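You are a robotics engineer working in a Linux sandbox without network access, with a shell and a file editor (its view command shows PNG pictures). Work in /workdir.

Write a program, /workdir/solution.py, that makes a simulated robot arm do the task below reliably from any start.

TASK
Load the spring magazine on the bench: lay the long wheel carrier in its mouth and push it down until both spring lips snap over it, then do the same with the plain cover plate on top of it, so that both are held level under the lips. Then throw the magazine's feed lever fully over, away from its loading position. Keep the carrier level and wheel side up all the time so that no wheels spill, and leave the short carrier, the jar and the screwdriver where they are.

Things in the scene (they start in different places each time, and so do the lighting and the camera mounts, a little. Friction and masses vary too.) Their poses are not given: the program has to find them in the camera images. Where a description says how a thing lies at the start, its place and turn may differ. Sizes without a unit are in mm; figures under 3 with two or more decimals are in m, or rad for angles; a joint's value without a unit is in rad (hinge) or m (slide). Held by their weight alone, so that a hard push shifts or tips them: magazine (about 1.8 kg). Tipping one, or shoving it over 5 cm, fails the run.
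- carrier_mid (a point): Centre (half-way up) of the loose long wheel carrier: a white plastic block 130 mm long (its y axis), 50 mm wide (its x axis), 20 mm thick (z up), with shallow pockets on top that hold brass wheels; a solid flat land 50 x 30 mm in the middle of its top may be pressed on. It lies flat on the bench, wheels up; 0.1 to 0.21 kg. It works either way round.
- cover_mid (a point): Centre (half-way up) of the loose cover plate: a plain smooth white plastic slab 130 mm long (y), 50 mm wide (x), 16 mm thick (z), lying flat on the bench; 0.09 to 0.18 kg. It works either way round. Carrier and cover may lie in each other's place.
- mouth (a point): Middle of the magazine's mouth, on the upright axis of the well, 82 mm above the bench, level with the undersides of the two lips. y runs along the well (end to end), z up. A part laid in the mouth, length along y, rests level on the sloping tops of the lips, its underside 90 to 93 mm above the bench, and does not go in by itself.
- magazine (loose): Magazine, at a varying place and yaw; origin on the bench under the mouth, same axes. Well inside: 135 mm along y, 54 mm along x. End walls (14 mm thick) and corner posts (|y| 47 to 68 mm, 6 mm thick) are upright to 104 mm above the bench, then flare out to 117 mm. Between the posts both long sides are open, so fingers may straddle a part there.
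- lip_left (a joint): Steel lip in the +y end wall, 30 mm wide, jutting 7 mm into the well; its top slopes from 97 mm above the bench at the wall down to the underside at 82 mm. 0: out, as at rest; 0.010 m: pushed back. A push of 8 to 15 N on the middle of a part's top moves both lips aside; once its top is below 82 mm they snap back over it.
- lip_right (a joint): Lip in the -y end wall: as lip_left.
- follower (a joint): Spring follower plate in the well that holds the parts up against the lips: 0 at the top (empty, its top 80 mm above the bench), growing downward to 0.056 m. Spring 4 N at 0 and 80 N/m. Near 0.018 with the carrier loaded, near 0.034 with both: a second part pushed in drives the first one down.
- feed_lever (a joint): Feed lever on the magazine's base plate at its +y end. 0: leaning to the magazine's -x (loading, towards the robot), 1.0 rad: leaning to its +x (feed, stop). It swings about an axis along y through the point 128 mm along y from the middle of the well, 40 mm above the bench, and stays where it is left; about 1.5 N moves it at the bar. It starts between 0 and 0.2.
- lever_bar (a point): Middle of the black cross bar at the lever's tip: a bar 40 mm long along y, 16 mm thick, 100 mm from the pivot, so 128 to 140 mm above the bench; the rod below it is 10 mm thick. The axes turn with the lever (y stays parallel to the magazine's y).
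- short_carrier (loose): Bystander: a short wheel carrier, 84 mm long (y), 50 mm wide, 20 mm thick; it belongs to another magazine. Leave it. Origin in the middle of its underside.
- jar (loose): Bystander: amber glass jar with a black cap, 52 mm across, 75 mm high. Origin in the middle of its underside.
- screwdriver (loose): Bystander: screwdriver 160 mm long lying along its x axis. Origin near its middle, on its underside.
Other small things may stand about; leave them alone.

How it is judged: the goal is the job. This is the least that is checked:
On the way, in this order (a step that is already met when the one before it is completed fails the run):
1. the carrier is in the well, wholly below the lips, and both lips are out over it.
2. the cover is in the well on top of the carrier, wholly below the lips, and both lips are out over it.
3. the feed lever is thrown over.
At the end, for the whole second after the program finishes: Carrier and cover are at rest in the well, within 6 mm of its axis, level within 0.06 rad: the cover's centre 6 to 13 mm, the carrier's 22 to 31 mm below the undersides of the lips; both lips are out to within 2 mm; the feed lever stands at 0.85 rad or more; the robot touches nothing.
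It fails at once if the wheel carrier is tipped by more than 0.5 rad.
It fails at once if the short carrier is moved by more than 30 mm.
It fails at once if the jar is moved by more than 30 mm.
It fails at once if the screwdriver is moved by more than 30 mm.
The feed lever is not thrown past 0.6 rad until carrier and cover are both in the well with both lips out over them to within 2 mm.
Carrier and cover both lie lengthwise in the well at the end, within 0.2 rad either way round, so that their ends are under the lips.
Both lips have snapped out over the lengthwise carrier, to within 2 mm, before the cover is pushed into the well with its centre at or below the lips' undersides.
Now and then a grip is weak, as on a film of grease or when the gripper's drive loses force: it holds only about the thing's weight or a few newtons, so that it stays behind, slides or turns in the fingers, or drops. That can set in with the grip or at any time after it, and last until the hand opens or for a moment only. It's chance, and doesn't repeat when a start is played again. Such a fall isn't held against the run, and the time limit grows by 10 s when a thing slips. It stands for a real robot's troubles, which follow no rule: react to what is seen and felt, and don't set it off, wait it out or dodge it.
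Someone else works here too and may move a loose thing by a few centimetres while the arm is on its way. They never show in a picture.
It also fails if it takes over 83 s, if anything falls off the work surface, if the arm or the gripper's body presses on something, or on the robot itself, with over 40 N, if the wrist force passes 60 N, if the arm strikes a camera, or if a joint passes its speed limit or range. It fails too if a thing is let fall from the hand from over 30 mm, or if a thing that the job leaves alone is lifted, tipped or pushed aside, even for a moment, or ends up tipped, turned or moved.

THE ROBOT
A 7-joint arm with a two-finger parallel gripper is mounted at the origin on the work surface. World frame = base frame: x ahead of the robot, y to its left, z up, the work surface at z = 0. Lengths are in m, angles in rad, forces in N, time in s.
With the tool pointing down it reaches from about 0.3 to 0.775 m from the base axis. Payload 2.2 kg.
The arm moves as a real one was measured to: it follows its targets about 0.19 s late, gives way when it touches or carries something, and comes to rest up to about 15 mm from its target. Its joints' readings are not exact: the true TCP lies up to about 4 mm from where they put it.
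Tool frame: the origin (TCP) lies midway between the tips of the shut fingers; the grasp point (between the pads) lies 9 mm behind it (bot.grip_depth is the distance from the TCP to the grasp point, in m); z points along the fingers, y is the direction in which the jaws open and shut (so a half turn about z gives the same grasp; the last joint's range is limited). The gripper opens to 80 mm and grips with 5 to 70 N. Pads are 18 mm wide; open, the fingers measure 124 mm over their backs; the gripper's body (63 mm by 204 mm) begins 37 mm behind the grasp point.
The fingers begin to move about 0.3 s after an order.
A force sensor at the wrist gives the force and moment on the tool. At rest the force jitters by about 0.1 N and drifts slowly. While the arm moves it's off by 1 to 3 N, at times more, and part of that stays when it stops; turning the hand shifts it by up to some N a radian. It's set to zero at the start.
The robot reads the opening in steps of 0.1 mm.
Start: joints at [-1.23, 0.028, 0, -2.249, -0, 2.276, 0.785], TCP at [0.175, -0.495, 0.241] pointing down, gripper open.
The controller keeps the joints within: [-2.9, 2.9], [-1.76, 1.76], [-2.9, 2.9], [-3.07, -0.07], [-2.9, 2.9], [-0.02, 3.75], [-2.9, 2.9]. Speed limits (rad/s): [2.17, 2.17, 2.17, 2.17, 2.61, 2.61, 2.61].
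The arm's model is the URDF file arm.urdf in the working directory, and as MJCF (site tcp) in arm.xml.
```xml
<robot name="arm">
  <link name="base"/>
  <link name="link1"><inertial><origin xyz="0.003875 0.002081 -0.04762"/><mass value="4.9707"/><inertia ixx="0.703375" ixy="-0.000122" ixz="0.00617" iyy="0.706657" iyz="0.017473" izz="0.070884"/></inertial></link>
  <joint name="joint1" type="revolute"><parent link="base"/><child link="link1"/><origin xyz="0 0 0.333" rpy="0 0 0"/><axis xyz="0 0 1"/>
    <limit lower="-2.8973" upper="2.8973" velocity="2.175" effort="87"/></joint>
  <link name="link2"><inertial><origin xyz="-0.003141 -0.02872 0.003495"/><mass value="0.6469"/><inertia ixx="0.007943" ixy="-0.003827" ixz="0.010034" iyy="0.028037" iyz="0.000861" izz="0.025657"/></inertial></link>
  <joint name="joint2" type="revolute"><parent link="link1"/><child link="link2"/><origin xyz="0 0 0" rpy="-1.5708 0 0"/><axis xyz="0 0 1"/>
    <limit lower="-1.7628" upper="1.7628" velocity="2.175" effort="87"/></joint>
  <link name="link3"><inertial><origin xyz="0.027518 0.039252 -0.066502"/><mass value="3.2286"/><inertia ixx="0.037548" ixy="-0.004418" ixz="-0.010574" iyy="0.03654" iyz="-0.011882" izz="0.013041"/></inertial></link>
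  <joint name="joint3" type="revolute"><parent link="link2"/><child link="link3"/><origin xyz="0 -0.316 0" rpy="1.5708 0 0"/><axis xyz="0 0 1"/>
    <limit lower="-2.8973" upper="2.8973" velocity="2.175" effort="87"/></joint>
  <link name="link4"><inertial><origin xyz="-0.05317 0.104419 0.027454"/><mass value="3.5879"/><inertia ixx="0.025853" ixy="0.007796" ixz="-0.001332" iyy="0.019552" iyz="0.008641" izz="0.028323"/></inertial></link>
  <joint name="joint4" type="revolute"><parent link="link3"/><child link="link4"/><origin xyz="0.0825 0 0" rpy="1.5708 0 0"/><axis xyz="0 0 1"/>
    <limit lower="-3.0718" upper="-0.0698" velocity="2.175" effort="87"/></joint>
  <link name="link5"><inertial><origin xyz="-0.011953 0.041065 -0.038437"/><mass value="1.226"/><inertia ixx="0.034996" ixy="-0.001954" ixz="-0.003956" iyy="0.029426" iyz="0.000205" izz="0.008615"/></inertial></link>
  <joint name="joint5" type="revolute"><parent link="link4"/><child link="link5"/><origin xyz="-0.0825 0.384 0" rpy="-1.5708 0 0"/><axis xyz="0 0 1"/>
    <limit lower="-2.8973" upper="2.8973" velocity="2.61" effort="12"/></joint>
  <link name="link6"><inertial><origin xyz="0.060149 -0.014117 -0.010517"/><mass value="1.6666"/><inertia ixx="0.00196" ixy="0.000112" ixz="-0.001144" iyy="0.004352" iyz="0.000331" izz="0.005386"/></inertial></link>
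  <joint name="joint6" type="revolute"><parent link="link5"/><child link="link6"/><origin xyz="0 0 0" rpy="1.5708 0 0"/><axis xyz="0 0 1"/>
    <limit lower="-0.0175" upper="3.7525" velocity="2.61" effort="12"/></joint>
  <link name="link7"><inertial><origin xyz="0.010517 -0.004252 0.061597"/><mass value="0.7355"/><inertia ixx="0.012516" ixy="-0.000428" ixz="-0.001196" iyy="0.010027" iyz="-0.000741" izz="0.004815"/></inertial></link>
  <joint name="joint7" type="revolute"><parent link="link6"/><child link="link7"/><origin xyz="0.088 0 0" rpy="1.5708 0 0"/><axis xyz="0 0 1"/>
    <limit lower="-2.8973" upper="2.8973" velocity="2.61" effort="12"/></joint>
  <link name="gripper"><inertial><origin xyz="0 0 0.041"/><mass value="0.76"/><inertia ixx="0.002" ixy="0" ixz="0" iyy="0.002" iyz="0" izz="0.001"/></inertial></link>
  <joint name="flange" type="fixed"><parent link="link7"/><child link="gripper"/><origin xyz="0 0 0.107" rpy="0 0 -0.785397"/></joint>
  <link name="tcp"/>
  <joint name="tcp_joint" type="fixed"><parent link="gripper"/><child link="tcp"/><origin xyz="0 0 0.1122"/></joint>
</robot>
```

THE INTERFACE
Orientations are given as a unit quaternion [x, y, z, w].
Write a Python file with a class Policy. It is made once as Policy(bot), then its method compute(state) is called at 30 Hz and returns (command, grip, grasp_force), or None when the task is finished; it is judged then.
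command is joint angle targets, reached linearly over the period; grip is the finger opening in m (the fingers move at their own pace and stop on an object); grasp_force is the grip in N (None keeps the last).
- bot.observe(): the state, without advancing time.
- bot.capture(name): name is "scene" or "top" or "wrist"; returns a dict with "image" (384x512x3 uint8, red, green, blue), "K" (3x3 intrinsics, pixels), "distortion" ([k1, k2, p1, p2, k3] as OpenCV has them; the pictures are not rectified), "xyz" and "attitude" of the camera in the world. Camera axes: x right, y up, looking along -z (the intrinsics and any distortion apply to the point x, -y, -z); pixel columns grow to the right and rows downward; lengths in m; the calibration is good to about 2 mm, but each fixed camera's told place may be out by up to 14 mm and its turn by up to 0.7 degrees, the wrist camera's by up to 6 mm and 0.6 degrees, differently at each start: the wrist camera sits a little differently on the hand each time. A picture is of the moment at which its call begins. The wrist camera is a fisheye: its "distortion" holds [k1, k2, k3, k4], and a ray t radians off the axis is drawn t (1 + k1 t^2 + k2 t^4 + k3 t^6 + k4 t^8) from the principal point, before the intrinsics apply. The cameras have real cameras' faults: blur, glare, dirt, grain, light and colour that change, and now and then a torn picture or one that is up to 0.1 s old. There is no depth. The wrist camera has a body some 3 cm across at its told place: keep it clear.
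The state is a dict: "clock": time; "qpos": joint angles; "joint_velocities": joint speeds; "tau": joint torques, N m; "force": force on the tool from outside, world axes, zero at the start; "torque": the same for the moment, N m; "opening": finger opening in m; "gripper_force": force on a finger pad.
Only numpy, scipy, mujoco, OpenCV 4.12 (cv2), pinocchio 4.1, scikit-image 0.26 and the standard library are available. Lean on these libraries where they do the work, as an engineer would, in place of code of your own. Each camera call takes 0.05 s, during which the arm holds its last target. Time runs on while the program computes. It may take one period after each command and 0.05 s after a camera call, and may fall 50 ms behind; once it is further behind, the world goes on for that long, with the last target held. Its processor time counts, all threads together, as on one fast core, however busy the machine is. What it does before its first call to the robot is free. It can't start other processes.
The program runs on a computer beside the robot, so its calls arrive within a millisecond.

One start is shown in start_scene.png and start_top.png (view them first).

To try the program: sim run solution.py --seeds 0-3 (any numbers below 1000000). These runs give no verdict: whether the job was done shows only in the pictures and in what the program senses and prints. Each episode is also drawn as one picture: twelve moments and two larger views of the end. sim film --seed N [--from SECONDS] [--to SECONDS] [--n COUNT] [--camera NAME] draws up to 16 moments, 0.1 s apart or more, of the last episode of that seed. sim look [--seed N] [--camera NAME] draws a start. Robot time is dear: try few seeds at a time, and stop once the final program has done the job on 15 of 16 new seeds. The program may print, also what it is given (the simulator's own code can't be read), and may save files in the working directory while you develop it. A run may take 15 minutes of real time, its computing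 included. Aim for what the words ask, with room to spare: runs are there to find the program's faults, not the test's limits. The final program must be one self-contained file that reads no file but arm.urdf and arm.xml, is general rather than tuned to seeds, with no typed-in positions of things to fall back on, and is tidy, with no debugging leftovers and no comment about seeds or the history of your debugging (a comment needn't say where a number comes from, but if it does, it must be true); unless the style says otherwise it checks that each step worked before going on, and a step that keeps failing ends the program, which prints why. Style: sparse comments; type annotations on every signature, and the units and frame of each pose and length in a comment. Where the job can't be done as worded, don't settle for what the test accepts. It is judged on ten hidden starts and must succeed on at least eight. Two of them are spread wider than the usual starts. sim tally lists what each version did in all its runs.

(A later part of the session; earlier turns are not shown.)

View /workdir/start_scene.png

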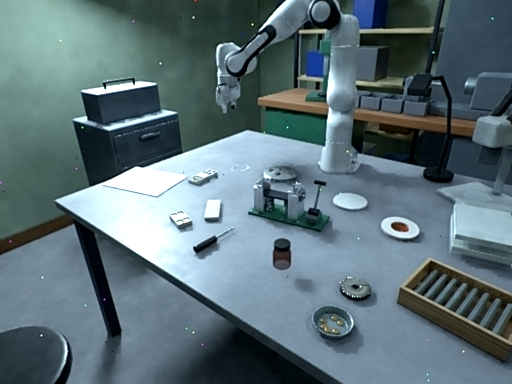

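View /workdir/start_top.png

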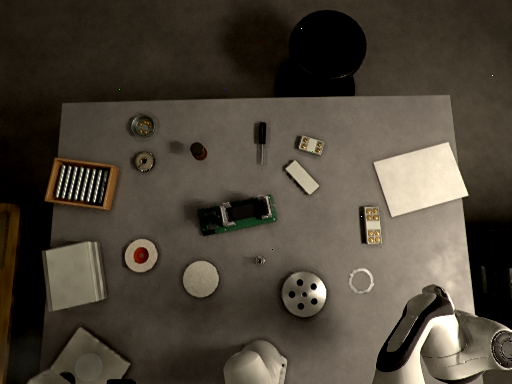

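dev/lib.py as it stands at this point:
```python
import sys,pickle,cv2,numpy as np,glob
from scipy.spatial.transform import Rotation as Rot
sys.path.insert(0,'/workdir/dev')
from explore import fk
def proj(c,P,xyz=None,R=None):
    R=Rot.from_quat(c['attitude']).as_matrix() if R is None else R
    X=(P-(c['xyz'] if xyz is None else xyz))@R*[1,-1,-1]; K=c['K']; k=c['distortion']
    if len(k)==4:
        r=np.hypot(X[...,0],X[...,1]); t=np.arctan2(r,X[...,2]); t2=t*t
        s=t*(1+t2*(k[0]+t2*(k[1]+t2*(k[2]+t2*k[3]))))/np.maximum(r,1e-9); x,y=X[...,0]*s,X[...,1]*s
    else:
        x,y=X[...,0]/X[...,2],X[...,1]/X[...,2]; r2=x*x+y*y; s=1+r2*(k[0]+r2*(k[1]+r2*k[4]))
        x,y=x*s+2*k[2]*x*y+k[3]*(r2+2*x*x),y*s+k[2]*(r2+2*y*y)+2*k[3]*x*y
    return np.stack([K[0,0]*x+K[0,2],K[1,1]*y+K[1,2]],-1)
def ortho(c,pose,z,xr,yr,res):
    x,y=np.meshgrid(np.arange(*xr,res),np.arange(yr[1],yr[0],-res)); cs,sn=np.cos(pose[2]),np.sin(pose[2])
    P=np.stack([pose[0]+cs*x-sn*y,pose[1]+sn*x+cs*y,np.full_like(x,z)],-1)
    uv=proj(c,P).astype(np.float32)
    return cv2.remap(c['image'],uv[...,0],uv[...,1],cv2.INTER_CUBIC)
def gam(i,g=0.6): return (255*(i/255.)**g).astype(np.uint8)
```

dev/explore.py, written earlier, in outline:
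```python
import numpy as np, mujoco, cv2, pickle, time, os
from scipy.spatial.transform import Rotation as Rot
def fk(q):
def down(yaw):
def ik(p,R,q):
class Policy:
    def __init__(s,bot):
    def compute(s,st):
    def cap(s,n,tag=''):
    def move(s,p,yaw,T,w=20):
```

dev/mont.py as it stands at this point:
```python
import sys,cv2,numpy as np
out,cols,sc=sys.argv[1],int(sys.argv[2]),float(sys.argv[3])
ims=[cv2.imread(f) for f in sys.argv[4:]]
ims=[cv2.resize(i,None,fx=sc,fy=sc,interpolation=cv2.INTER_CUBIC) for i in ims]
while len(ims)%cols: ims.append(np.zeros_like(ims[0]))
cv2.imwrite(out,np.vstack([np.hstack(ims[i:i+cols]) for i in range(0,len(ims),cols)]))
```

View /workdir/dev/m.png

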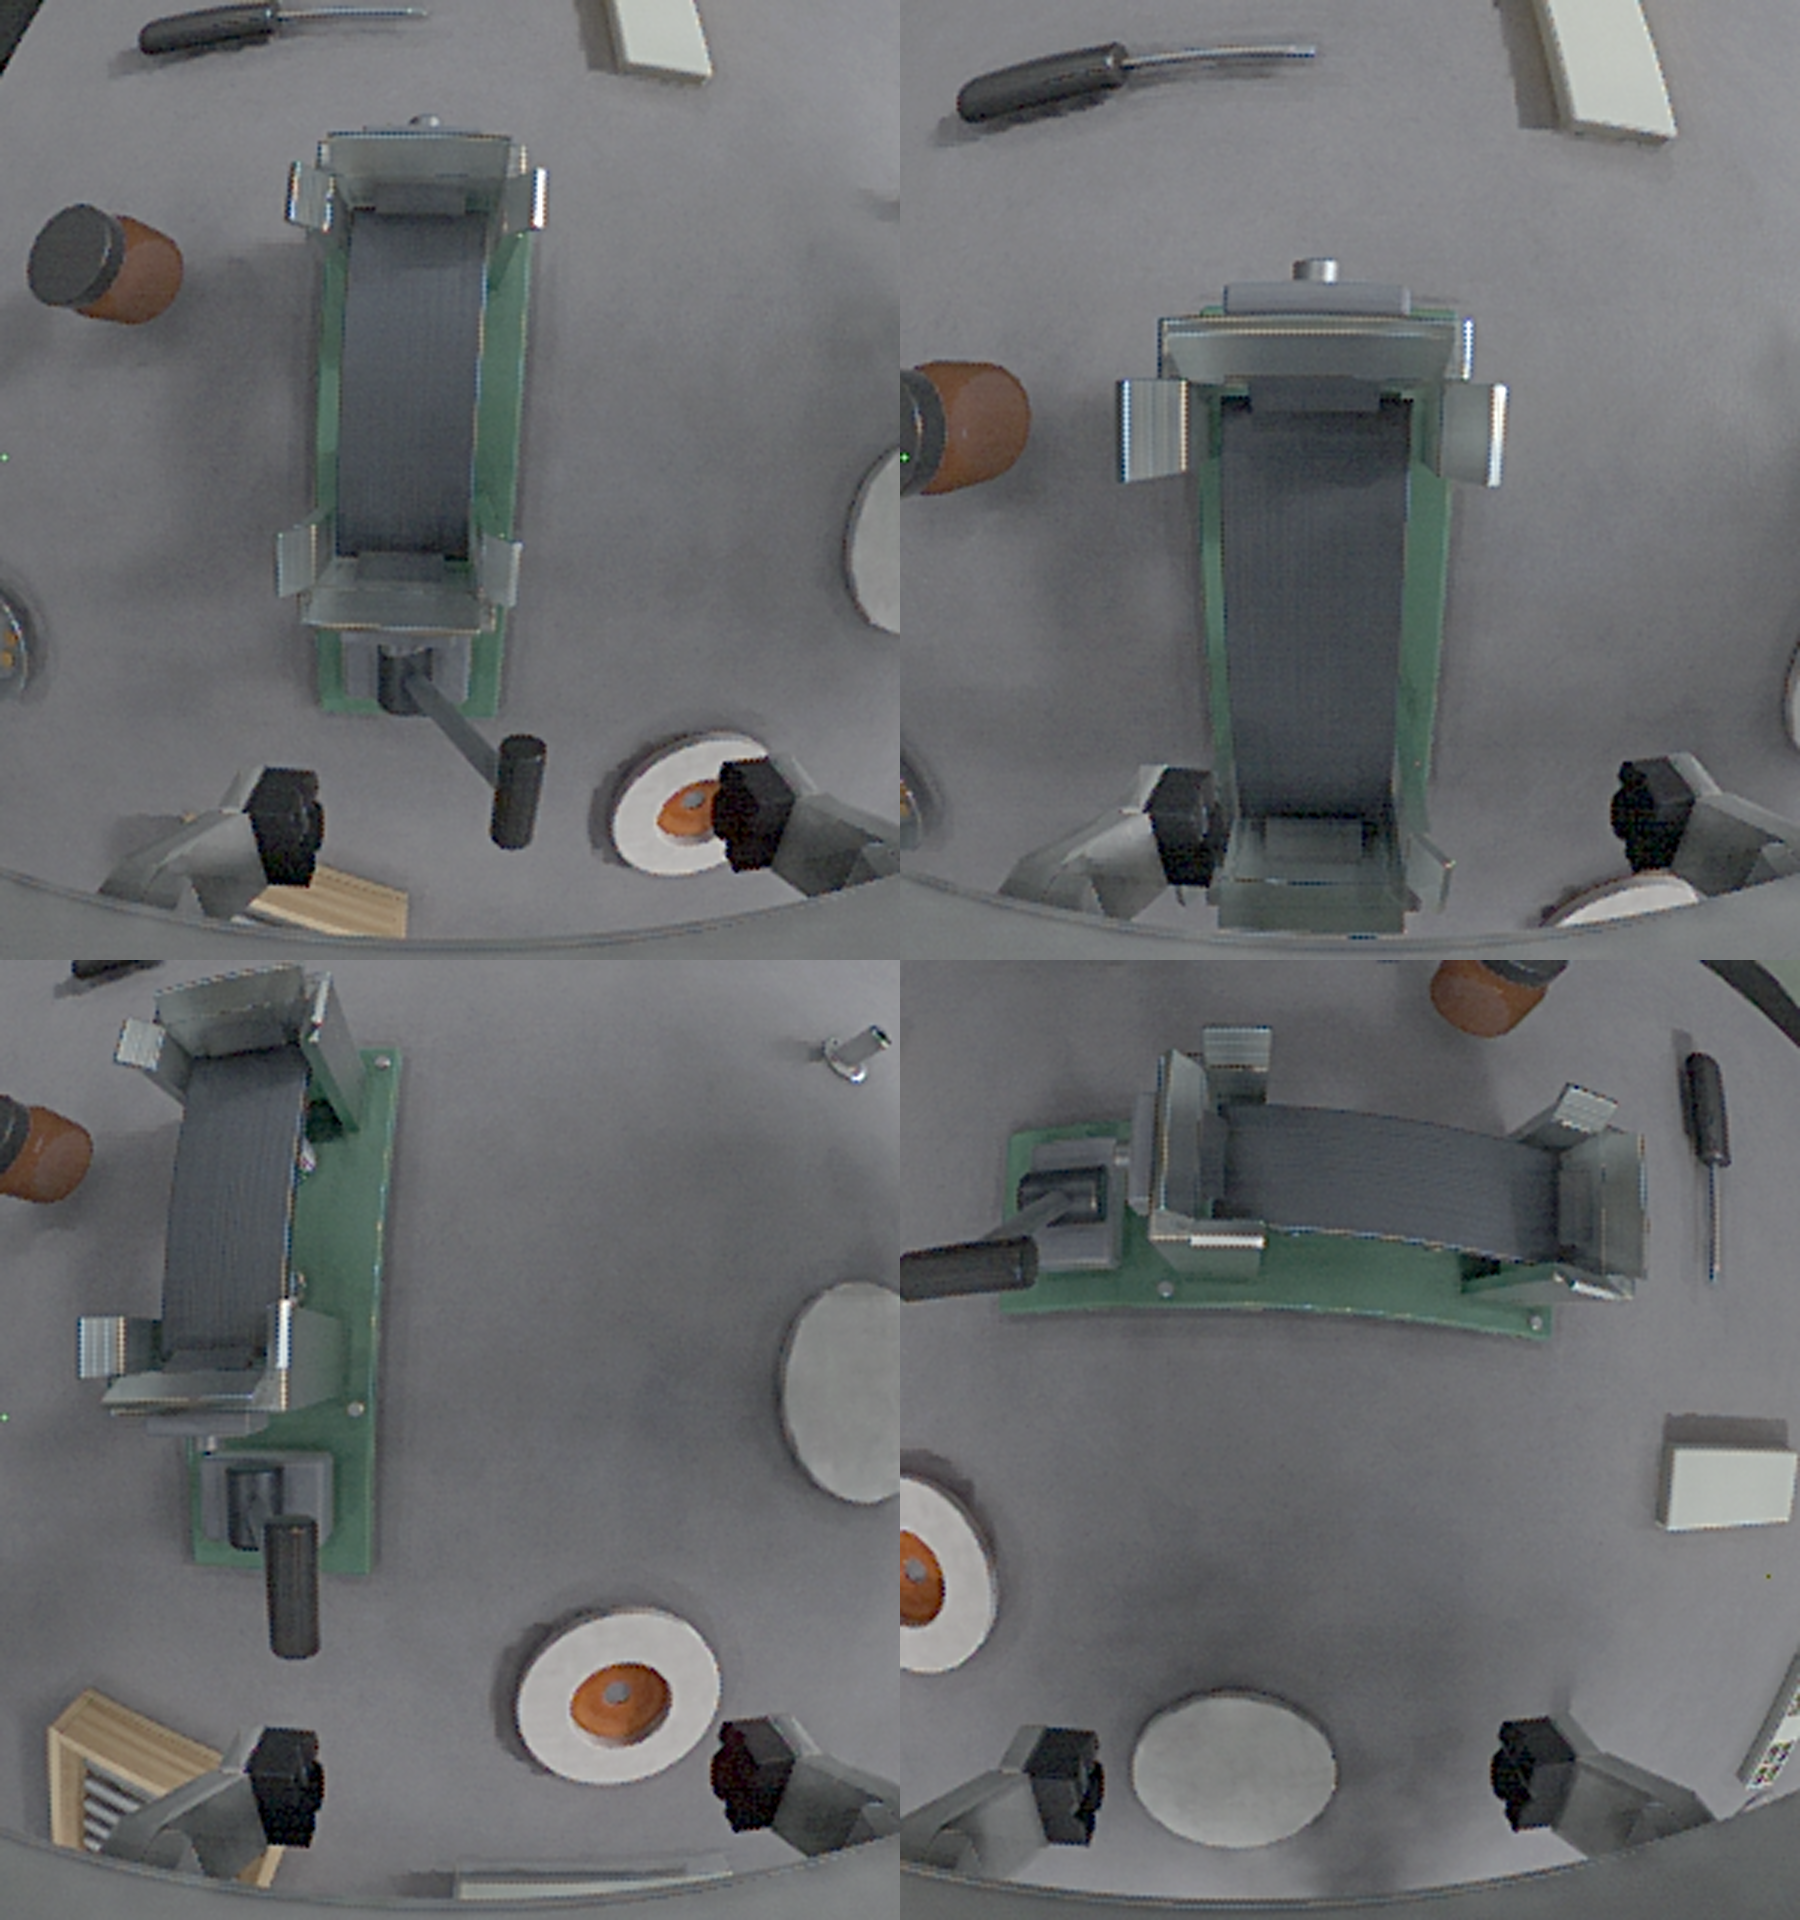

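```bash
cd /workdir; cat > dev/a2.py <<'E'
from lib import *
import mujoco
from explore import M,D
from scipy.optimize import least_squares
np.set_printoptions(precision=3,suppress=True,linewidth=200)
log,pics=pickle.load(open(glob.glob('data/ex_*')[0],'rb'))
t=np.array([s['clock'] for s,q in log]);Q=np.array([s['qpos'] for s,q in log]);V=np.array([s['joint_velocities'] for s,q in log]);T=np.array([s['tau'] for s,q in log]);C=np.array([q for s,q in log])
A=np.gradient(cv2.GaussianBlur(V,(1,5),0),t,axis=0)
Js=[];G=[];I=[]
for q,v,a in zip(Q,V,A):
    D.qpos[:]=q;D.qvel[:]=v;mujoco.mj_forward(M,D);J=np.zeros((6,7));mujoco.mj_jacSite(M,D,J[:3],J[3:],0);Js.append(J);G.append(D.qfrc_bias.copy());r=np.zeros(7);mujoco.mj_mulM(M,D,r,a);I.append(r)
Js=np.array(Js);G=np.array(G);I=np.array(I)
print((T-G)[::25])
for lag in (1,2,3):
    E=np.roll(C,lag,0)-Q
    def f(x):
        Kx=np.repeat(x[:2],3);Dx=np.repeat(x[2:4],3)
        u=np.einsum('nij,ni->nj',Js,Kx*np.einsum('nij,nj->ni',Js,E)-Dx*np.einsum('nij,nj->ni',Js,V))+x[4:11]*E-x[11:18]*V
        return u
    mv=(np.abs(V)>0.02); mv[:5]=0
    r=least_squares(lambda x:((f(x)+x[18:25]-(T-G)))[5:].ravel(),np.r_[750,15,37,2,40,30,50,25,35,25,10,4,6,5,5,3,2,1,np.zeros(7)]); print('tau',lag,r.x,np.std(r.fun.reshape(-1,7),0))
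    r=least_squares(lambda x:((f(x)-I-x[18:25]*np.sign(V)-x[25:32])*mv).ravel(),np.r_[750,15,37,2,40,30,50,25,35,25,10,4,6,5,5,3,2,1,np.zeros(14)]); print('dyn',lag,r.x,np.std(r.fun.reshape(-1,7),0))
E
python3 dev/a2.py
```

```text
[[-0.001 -0.118  0.004  0.27  -0.     0.038  0.044]
 [ 2.777 -2.328  2.339  0.074  0.188  0.288  0.361]
 [-0.361  0.785 -0.687  1.948  0.182 -0.219  0.293]
 [ 0.77  -0.273 -0.662  1.717  0.097 -0.469  0.26 ]
 [ 0.468  2.413 -0.909  0.637  0.077  1.085  0.213]
 [-0.028 -0.921 -0.676  1.502 -0.012  0.826  0.015]
 [ 3.038 -4.069  2.096  0.312  0.034  0.238  0.385]
 [-0.642 -0.58  -1.352 -0.029  0.115 -0.43   0.269]
 [ 1.281 -1.781  0.258  0.279  0.13  -0.31   0.332]
 [-1.011  1.301 -1.194  2.028  0.073 -0.301  0.279]
 [ 0.883 -0.567 -0.324  1.851  0.067 -0.308  0.234]
 [ 2.242  0.706  1.135  1.407  0.132  1.24   0.341]
 [ 0.61  -0.613 -0.407  1.802  0.07   1.077  0.279]
 [-2.369  0.205 -1.714 -0.066 -0.076  1.147 -0.346]
 [ 0.286 -0.606  0.716  0.461 -0.044  1.185 -0.311]
 [ 0.238  0.688  0.772 -0.039 -0.08   1.143 -0.311]
 [ 0.25  -0.824  0.786  0.773 -0.086  1.186 -0.31 ]
 [ 3.521 -4.577  2.855  0.581  0.056  0.888  0.358]
 [ 0.004 -1.648 -0.77   0.274  0.104 -0.272  0.293]
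 [ 0.324 -2.268 -0.484  0.358 -0.031 -0.18  -0.033]
 [-0.708 -2.474 -0.564  0.262 -0.157  0.924 -0.419]
 [-0.353 -1.869 -0.138  0.197 -0.102  0.945 -0.238]
 [-0.501 -1.989 -0.135  0.091 -0.141  0.929 -0.312]
 [-0.872  0.82  -0.56   1.697 -0.205 -0.59  -0.45 ]
 [-0.192 -0.29   0.391  1.345 -0.209 -0.629 -0.242]
 [-0.4   -0.099 -0.013  1.593 -0.195 -0.598 -0.321]
 [ 0.799 -0.068  0.752  1.663  0.005  0.614  0.307]
 [ 0.368 -0.099 -0.06   1.56   0.023  0.768  0.318]
 [ 0.366 -0.096 -0.064  1.556  0.026  0.762  0.314]
 [ 0.364 -0.101 -0.066  1.557  0.029  0.759  0.316]]
tau 1 [209.069   4.027  26.892   0.866  32.259  36.755  61.403  19.825  65.521  27.856   7.848   6.764   6.993   5.219   5.447   9.875   4.357   1.212   0.041  -0.335   0.062   0.348  -0.013   0.074
   0.056] [0.219 0.21  0.172 0.241 0.126 0.172 0.144]
dyn 1 [213.427   3.537  29.883   0.678  26.987  27.577  47.924   1.258  34.904  20.202   1.018   5.728   5.719   5.975   1.609   2.91    3.357   0.199   0.601   0.804   0.559   0.217   0.019   0.555
   0.061   0.135  -0.818   0.12    0.551   0.      0.293  -0.009] [0.148 0.142 0.065 0.071 0.    0.103 0.015]
tau 2 [276.808   4.5    30.537   0.763  38.288  41.016  60.425  20.174  59.295  29.274  12.374   6.68    7.497   4.986   5.39    6.403   4.22    1.789   0.029  -0.153   0.066   0.173  -0.01    0.004
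   0.054] [0.164 0.117 0.123 0.182 0.125 0.177 0.103]
dyn 2 [274.513   3.422  32.091   0.551  39.328  34.428  51.728   4.925  34.999  30.41    2.863   6.705   6.715   4.103   2.493   3.      4.191   0.455   0.738   0.911   0.671   0.36   -0.      0.818
   0.082   0.129  -1.023   0.068   0.702  -0.      0.351  -0.015] [0.132 0.121 0.055 0.091 0.    0.112 0.004]
tau 3 [358.643   4.378  31.858   0.545  42.905  44.888  58.977  17.334  49.548  30.567  16.893   5.912   7.66    2.742   4.531   2.101   3.912   2.06    0.026   0.053   0.077  -0.017  -0.006  -0.071
   0.053] [0.181 0.088 0.114 0.202 0.121 0.226 0.062]
dyn 3 [361.73    1.451  33.549   0.18   58.021  45.595  54.575   8.354  34.97   45.688   5.264   7.523   8.13    1.12    3.173   3.009   4.968   0.665   0.955   1.079   0.806   0.54   -0.001   1.178
   0.089   0.126  -1.31    0.015   0.896   0.      0.42   -0.023] [0.147 0.125 0.056 0.127 0.    0.123 0.018]
```

```bash
cd /workdir; cat >> dev/a2.py <<'E'
print('----')
for lag in (0.04,0.06,0.08,0.1,0.12):
    tc=t+1/30
    E=np.stack([np.interp(t-lag+1/30,tc,C[:,j]) for j in range(7)],1)-Q
    Kq=np.array([40,30,50,25,35,25,10]);Dq=np.array([4,6,5,5,3,2,1])
    r=least_squares(lambda x:((f(np.r_[x[:4],Kq,Dq])+x[4:11]-(T-G)))[5:].ravel(),np.r_[750,15,37,2,np.zeros(7)]); print('tau',lag,r.x,np.std(r.fun.reshape(-1,7),0))
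    r=least_squares(lambda x:((f(np.r_[x[:4],Kq,Dq])-I-x[4:11]*np.sign(V)-x[11:18])*mv).ravel(),np.r_[750,15,37,2,np.zeros(14)]); print('dyn',lag,r.x,np.std(r.fun.reshape(-1,7),0))
st=np.abs(V).max(1)<0.01; E=C-Q; E=np.roll(C,1,0)-Q; st&=np.abs(np.roll(C,4,0)-C).max(1)<1e-4
r=least_squares(lambda x:((f(np.r_[x[:2],0,0,x[2:9],np.zeros(7)])+x[9:16]-(T-G)))[st].ravel(),np.r_[750,15,Kq,np.zeros(7)]); print('static',st.sum(),r.x,np.std(r.fun.reshape(-1,7),0))
E
python3 dev/a2.py | sed -n '/----/,$p'
```

```text
----
tau 0.04 [219.918   4.516  33.601   1.056  -0.11   -0.303   0.153   0.271  -0.015   0.068   0.074] [0.489 0.315 0.37  0.324 0.148 0.21  0.271]
dyn 0.04 [208.901  -2.873  36.031  -0.085   1.217   0.722   0.082   0.908   0.      0.848   0.396   0.097  -0.773  -0.405   0.604   0.      0.228  -0.071] [0.285 0.167 0.175 0.259 0.    0.14  0.154]
tau 0.06 [265.903   6.109  35.241   1.176  -0.083  -0.176   0.127   0.143  -0.014   0.01    0.067] [0.394 0.297 0.292 0.301 0.134 0.203 0.204]
dyn 0.06 [260.573  -1.272  38.136   0.133   1.145   0.721   0.251   0.935   0.006   0.828   0.349   0.1    -0.917  -0.303   0.731  -0.      0.3    -0.065] [0.232 0.143 0.146 0.227 0.    0.133 0.118]
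tau 0.08 [316.057   7.608  35.701   1.216  -0.055  -0.041   0.103   0.005  -0.012  -0.051   0.062] [0.303 0.293 0.217 0.301 0.124 0.215 0.139]
dyn 0.08 [318.495   0.737  39.088   0.346   1.069   0.725   0.4     0.965   0.      0.814   0.306   0.1    -1.078  -0.21    0.874  -0.      0.38   -0.059] [0.184 0.133 0.119 0.208 0.    0.142 0.083]
tau 0.1 [370.558   8.991  34.816   1.179  -0.024   0.102   0.082  -0.142  -0.009  -0.115   0.056] [0.237 0.304 0.163 0.331 0.119 0.248 0.08 ]
dyn 0.1 [384.26    3.003  38.818   0.512   0.987   0.735   0.519   1.001  -0.      0.805   0.266   0.095  -1.259  -0.134   1.034  -0.      0.467  -0.054] [0.16  0.141 0.096 0.212 0.    0.169 0.049]
tau 0.12 [418.318  10.196  31.094   1.066   0.006   0.227   0.06   -0.268  -0.006  -0.17    0.051] [0.232 0.343 0.163 0.373 0.12  0.286 0.06 ]
dyn 0.12 [443.613   5.405  35.393   0.597   0.893   0.735   0.602   1.016  -0.008   0.793   0.227   0.091  -1.421  -0.066   1.174   0.001   0.544  -0.051] [0.181 0.173 0.083 0.235 0.    0.201 0.034]
static 185 [260.724   3.825  34.889  46.068  57.657  25.143 -45.292  27.616  19.685   0.056  -0.189   0.062   0.129  -0.023   0.006   0.034] [0.076 0.06  0.08  0.092 0.056 0.068 0.018]
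```

```bash
cd /workdir; cat > dev/a3.py <<'E'
from lib import *
log,pics=pickle.load(open(glob.glob('data/ex_*')[0],'rb'))
pose=(0.5756,0.2247,0.27)
rows=[]
for z in (0.01,0.115):
    ims=[]
    for i in (10,13,19,22,25,28,31):
        o=gam(ortho(pics[i],pose,z,(-.07,.07),(-.13,.2),0.0005))
        for x in range(40,280,100): o[:,x]=(o[:,x]*0.6+[100,0,0])
        for y in range(0,660,100): o[y]=(o[y]*0.6+[100,0,0])
        ims.append(o)
    rows.append(np.hstack(ims))
cv2.imwrite('dev/m.png',np.vstack(rows)[...,::-1])
E
python3 dev/a3.py; for s in $(seq 6 29); do sim look --seed $s --camera top; done | tail -1
```

View /workdir/dev/m.png

```text
picture: /workdir/pics/look_32.png
```

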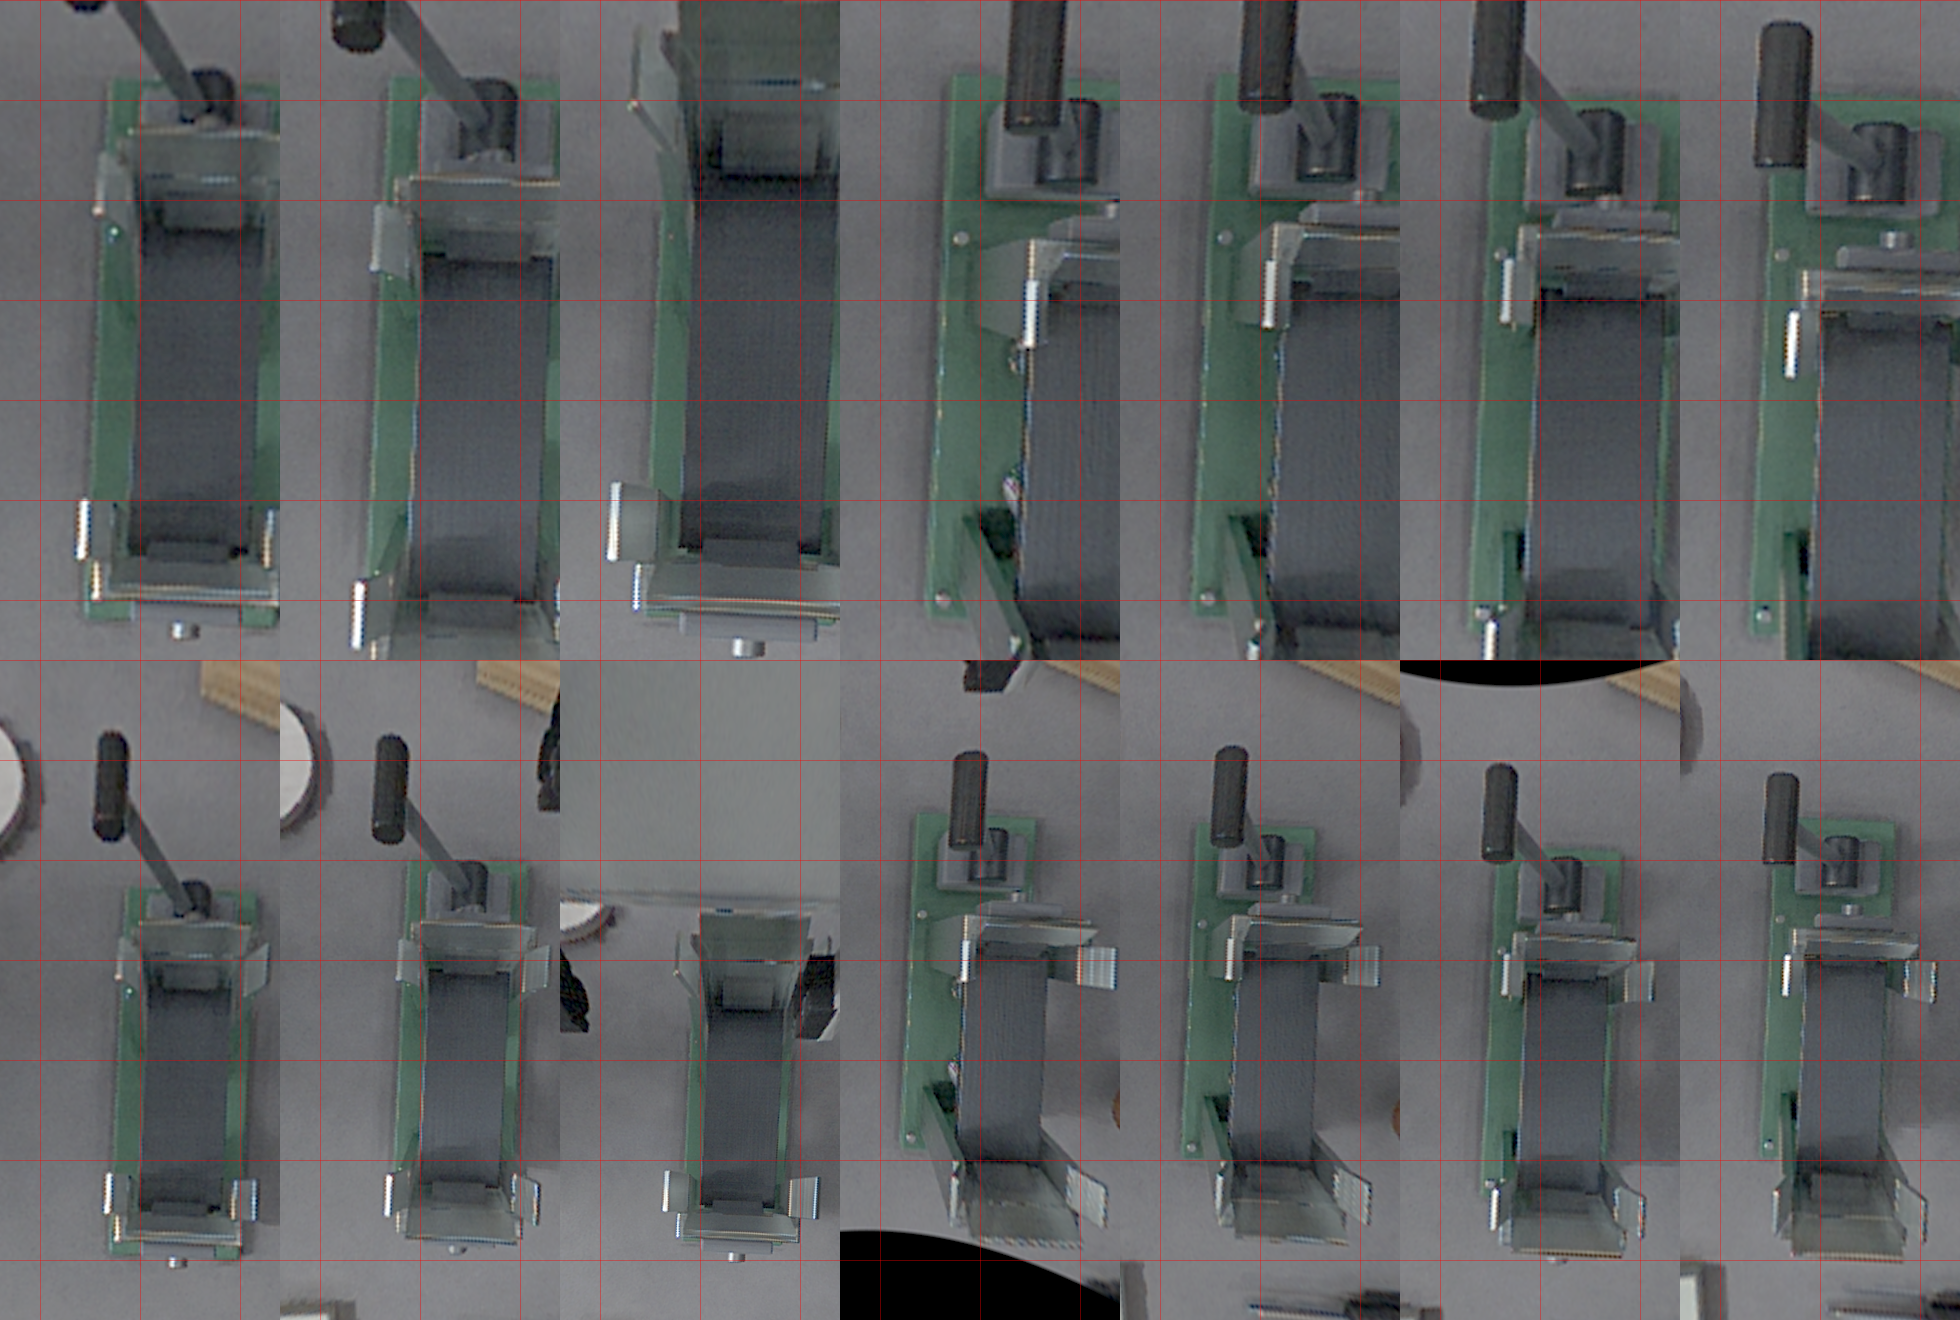

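```bash
cd /workdir; python3 - <<'E'
import cv2,numpy as np
ims=[cv2.resize(cv2.imread(f'pics/look_{i}.png')[95:330,130:430],None,fx=1.6,fy=1.6,interpolation=cv2.INTER_CUBIC) for i in range(9,33)]
cv2.imwrite('dev/m.png',np.vstack([np.hstack(ims[i:i+4]) for i in range(0,24,4)]))
E
```

View /workdir/dev/m.png

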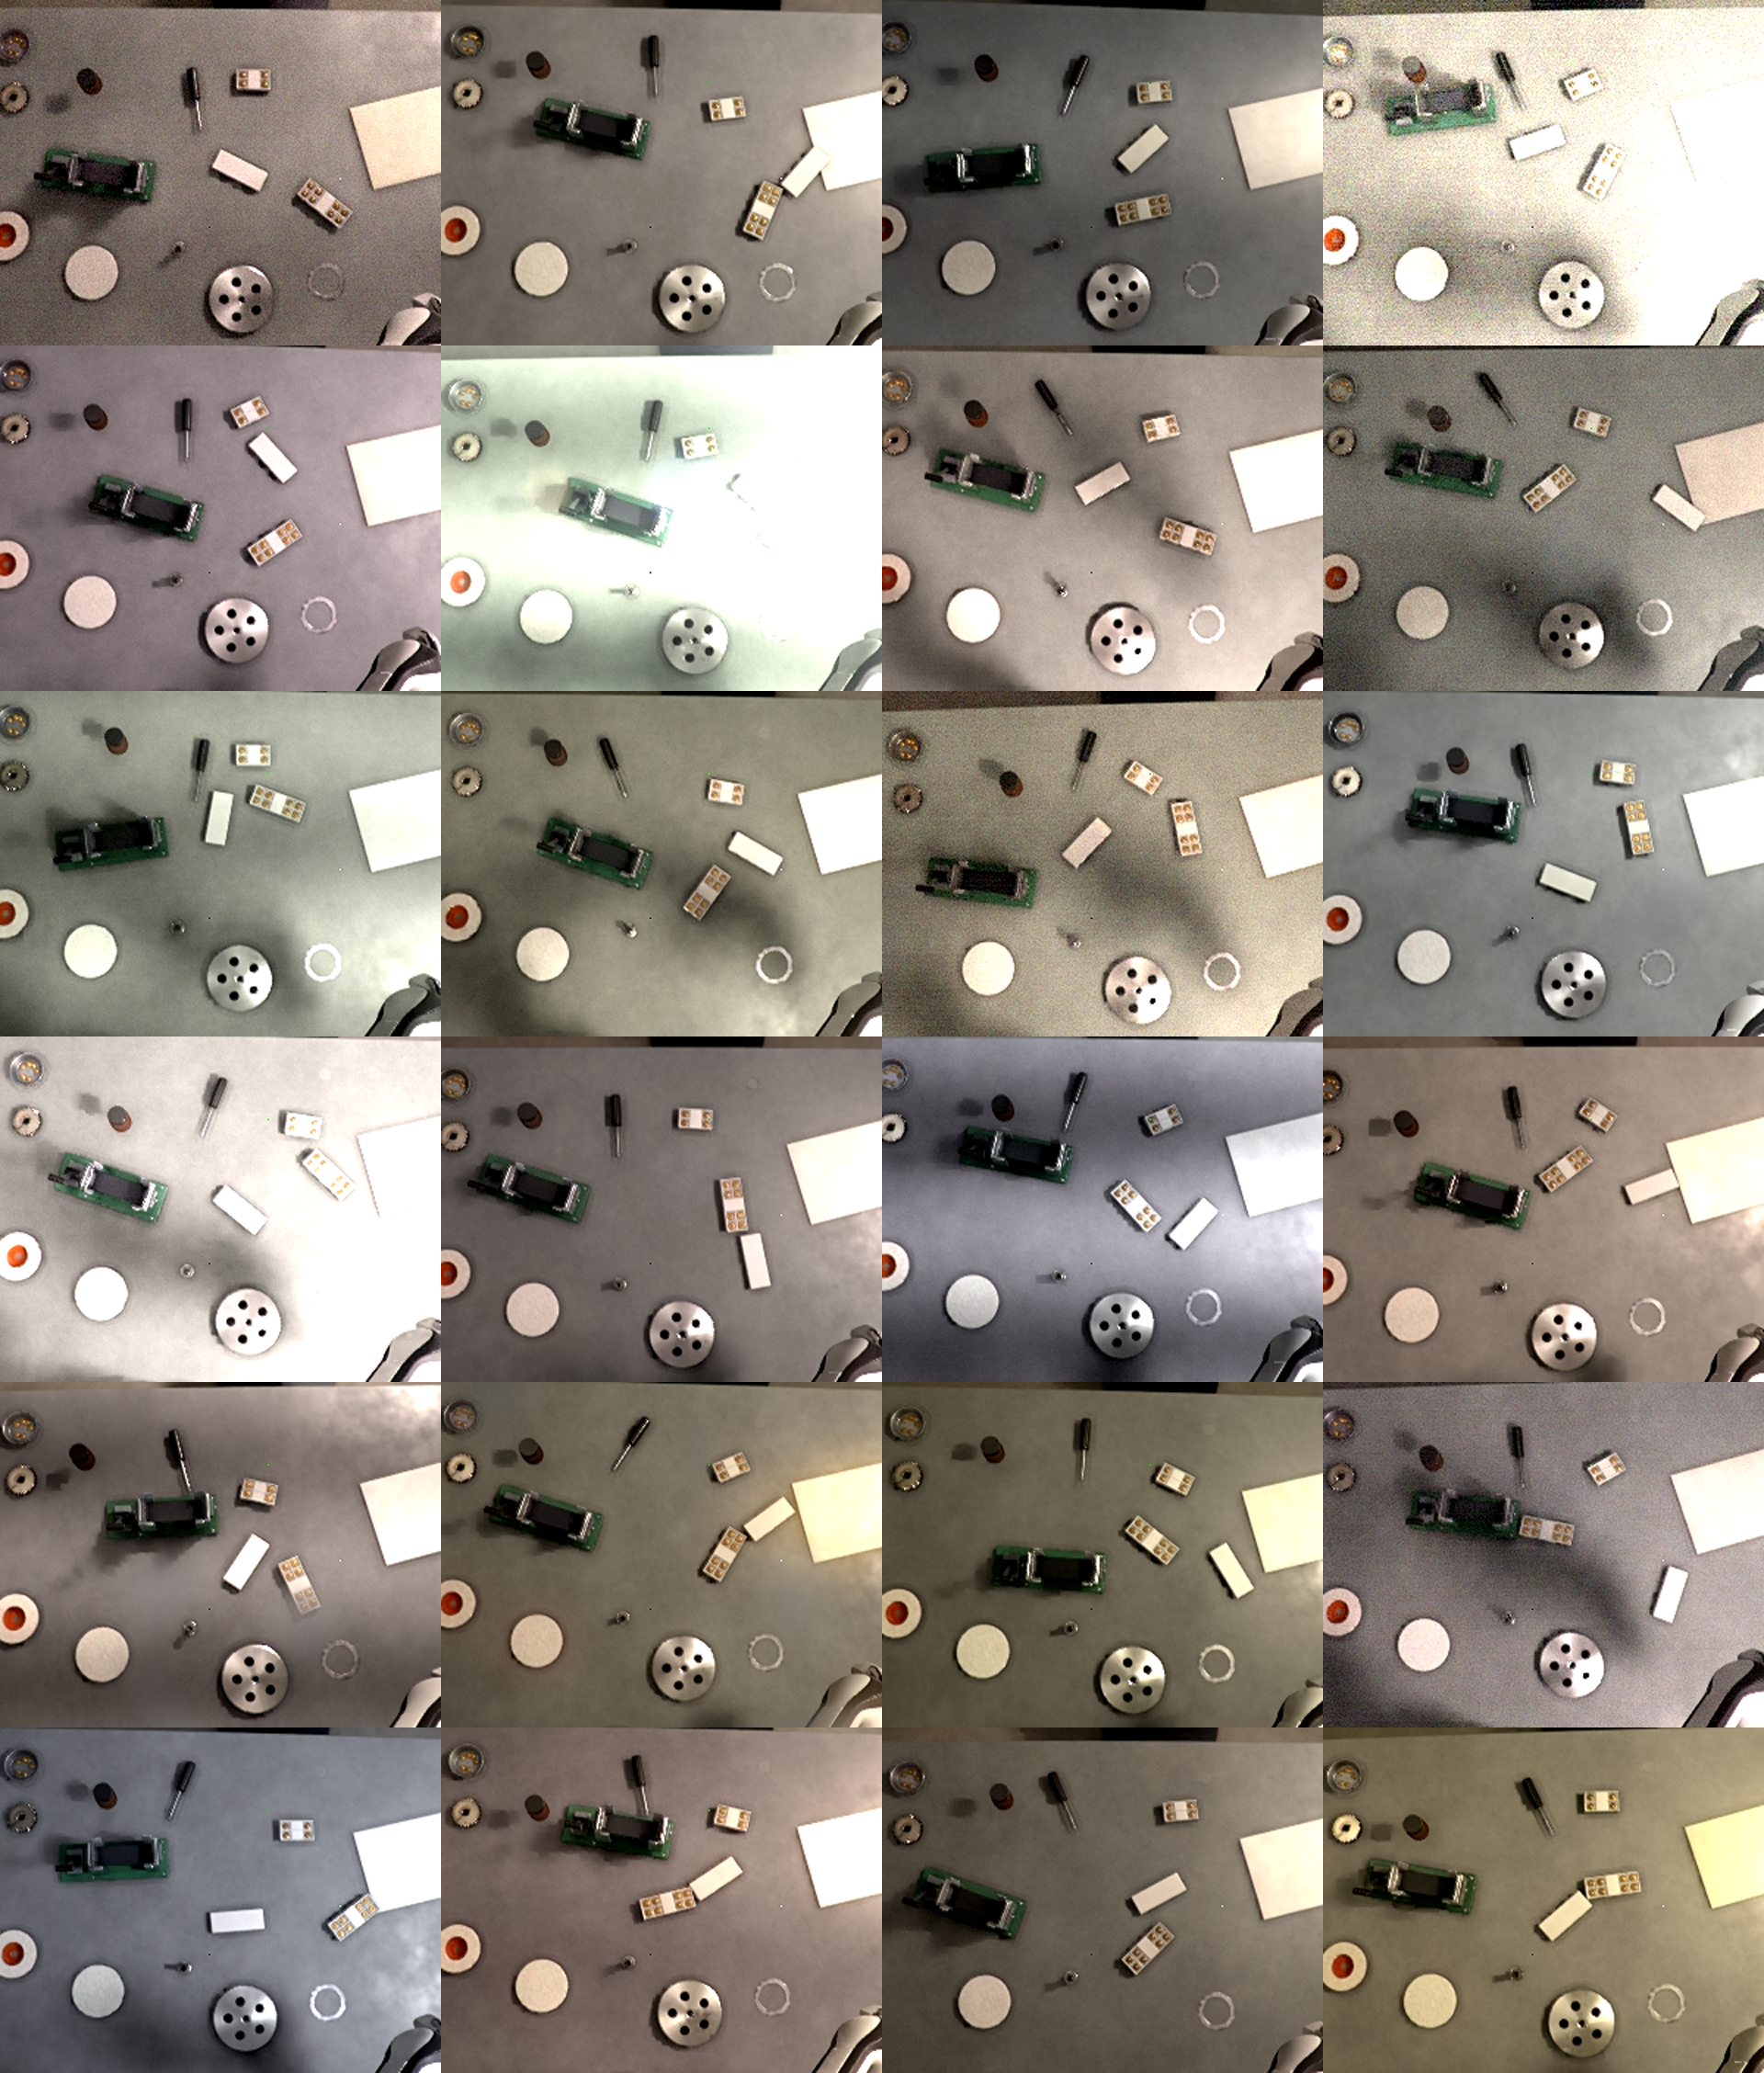

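```bash
cd /workdir; for s in 2 7 9 11 13 16 18 21 25; do sim look --seed $s --camera wrist; done | tail -1;  for s in 9 11 18; do sim look --seed $s --camera scene; done | tail -1; python3 dev/mont.py dev/m.png 3 1.3 pics/look_{33..44}.png
```

View /workdir/dev/m.png

```text
picture: /workdir/pics/look_41.png
picture: /workdir/pics/look_44.png
```

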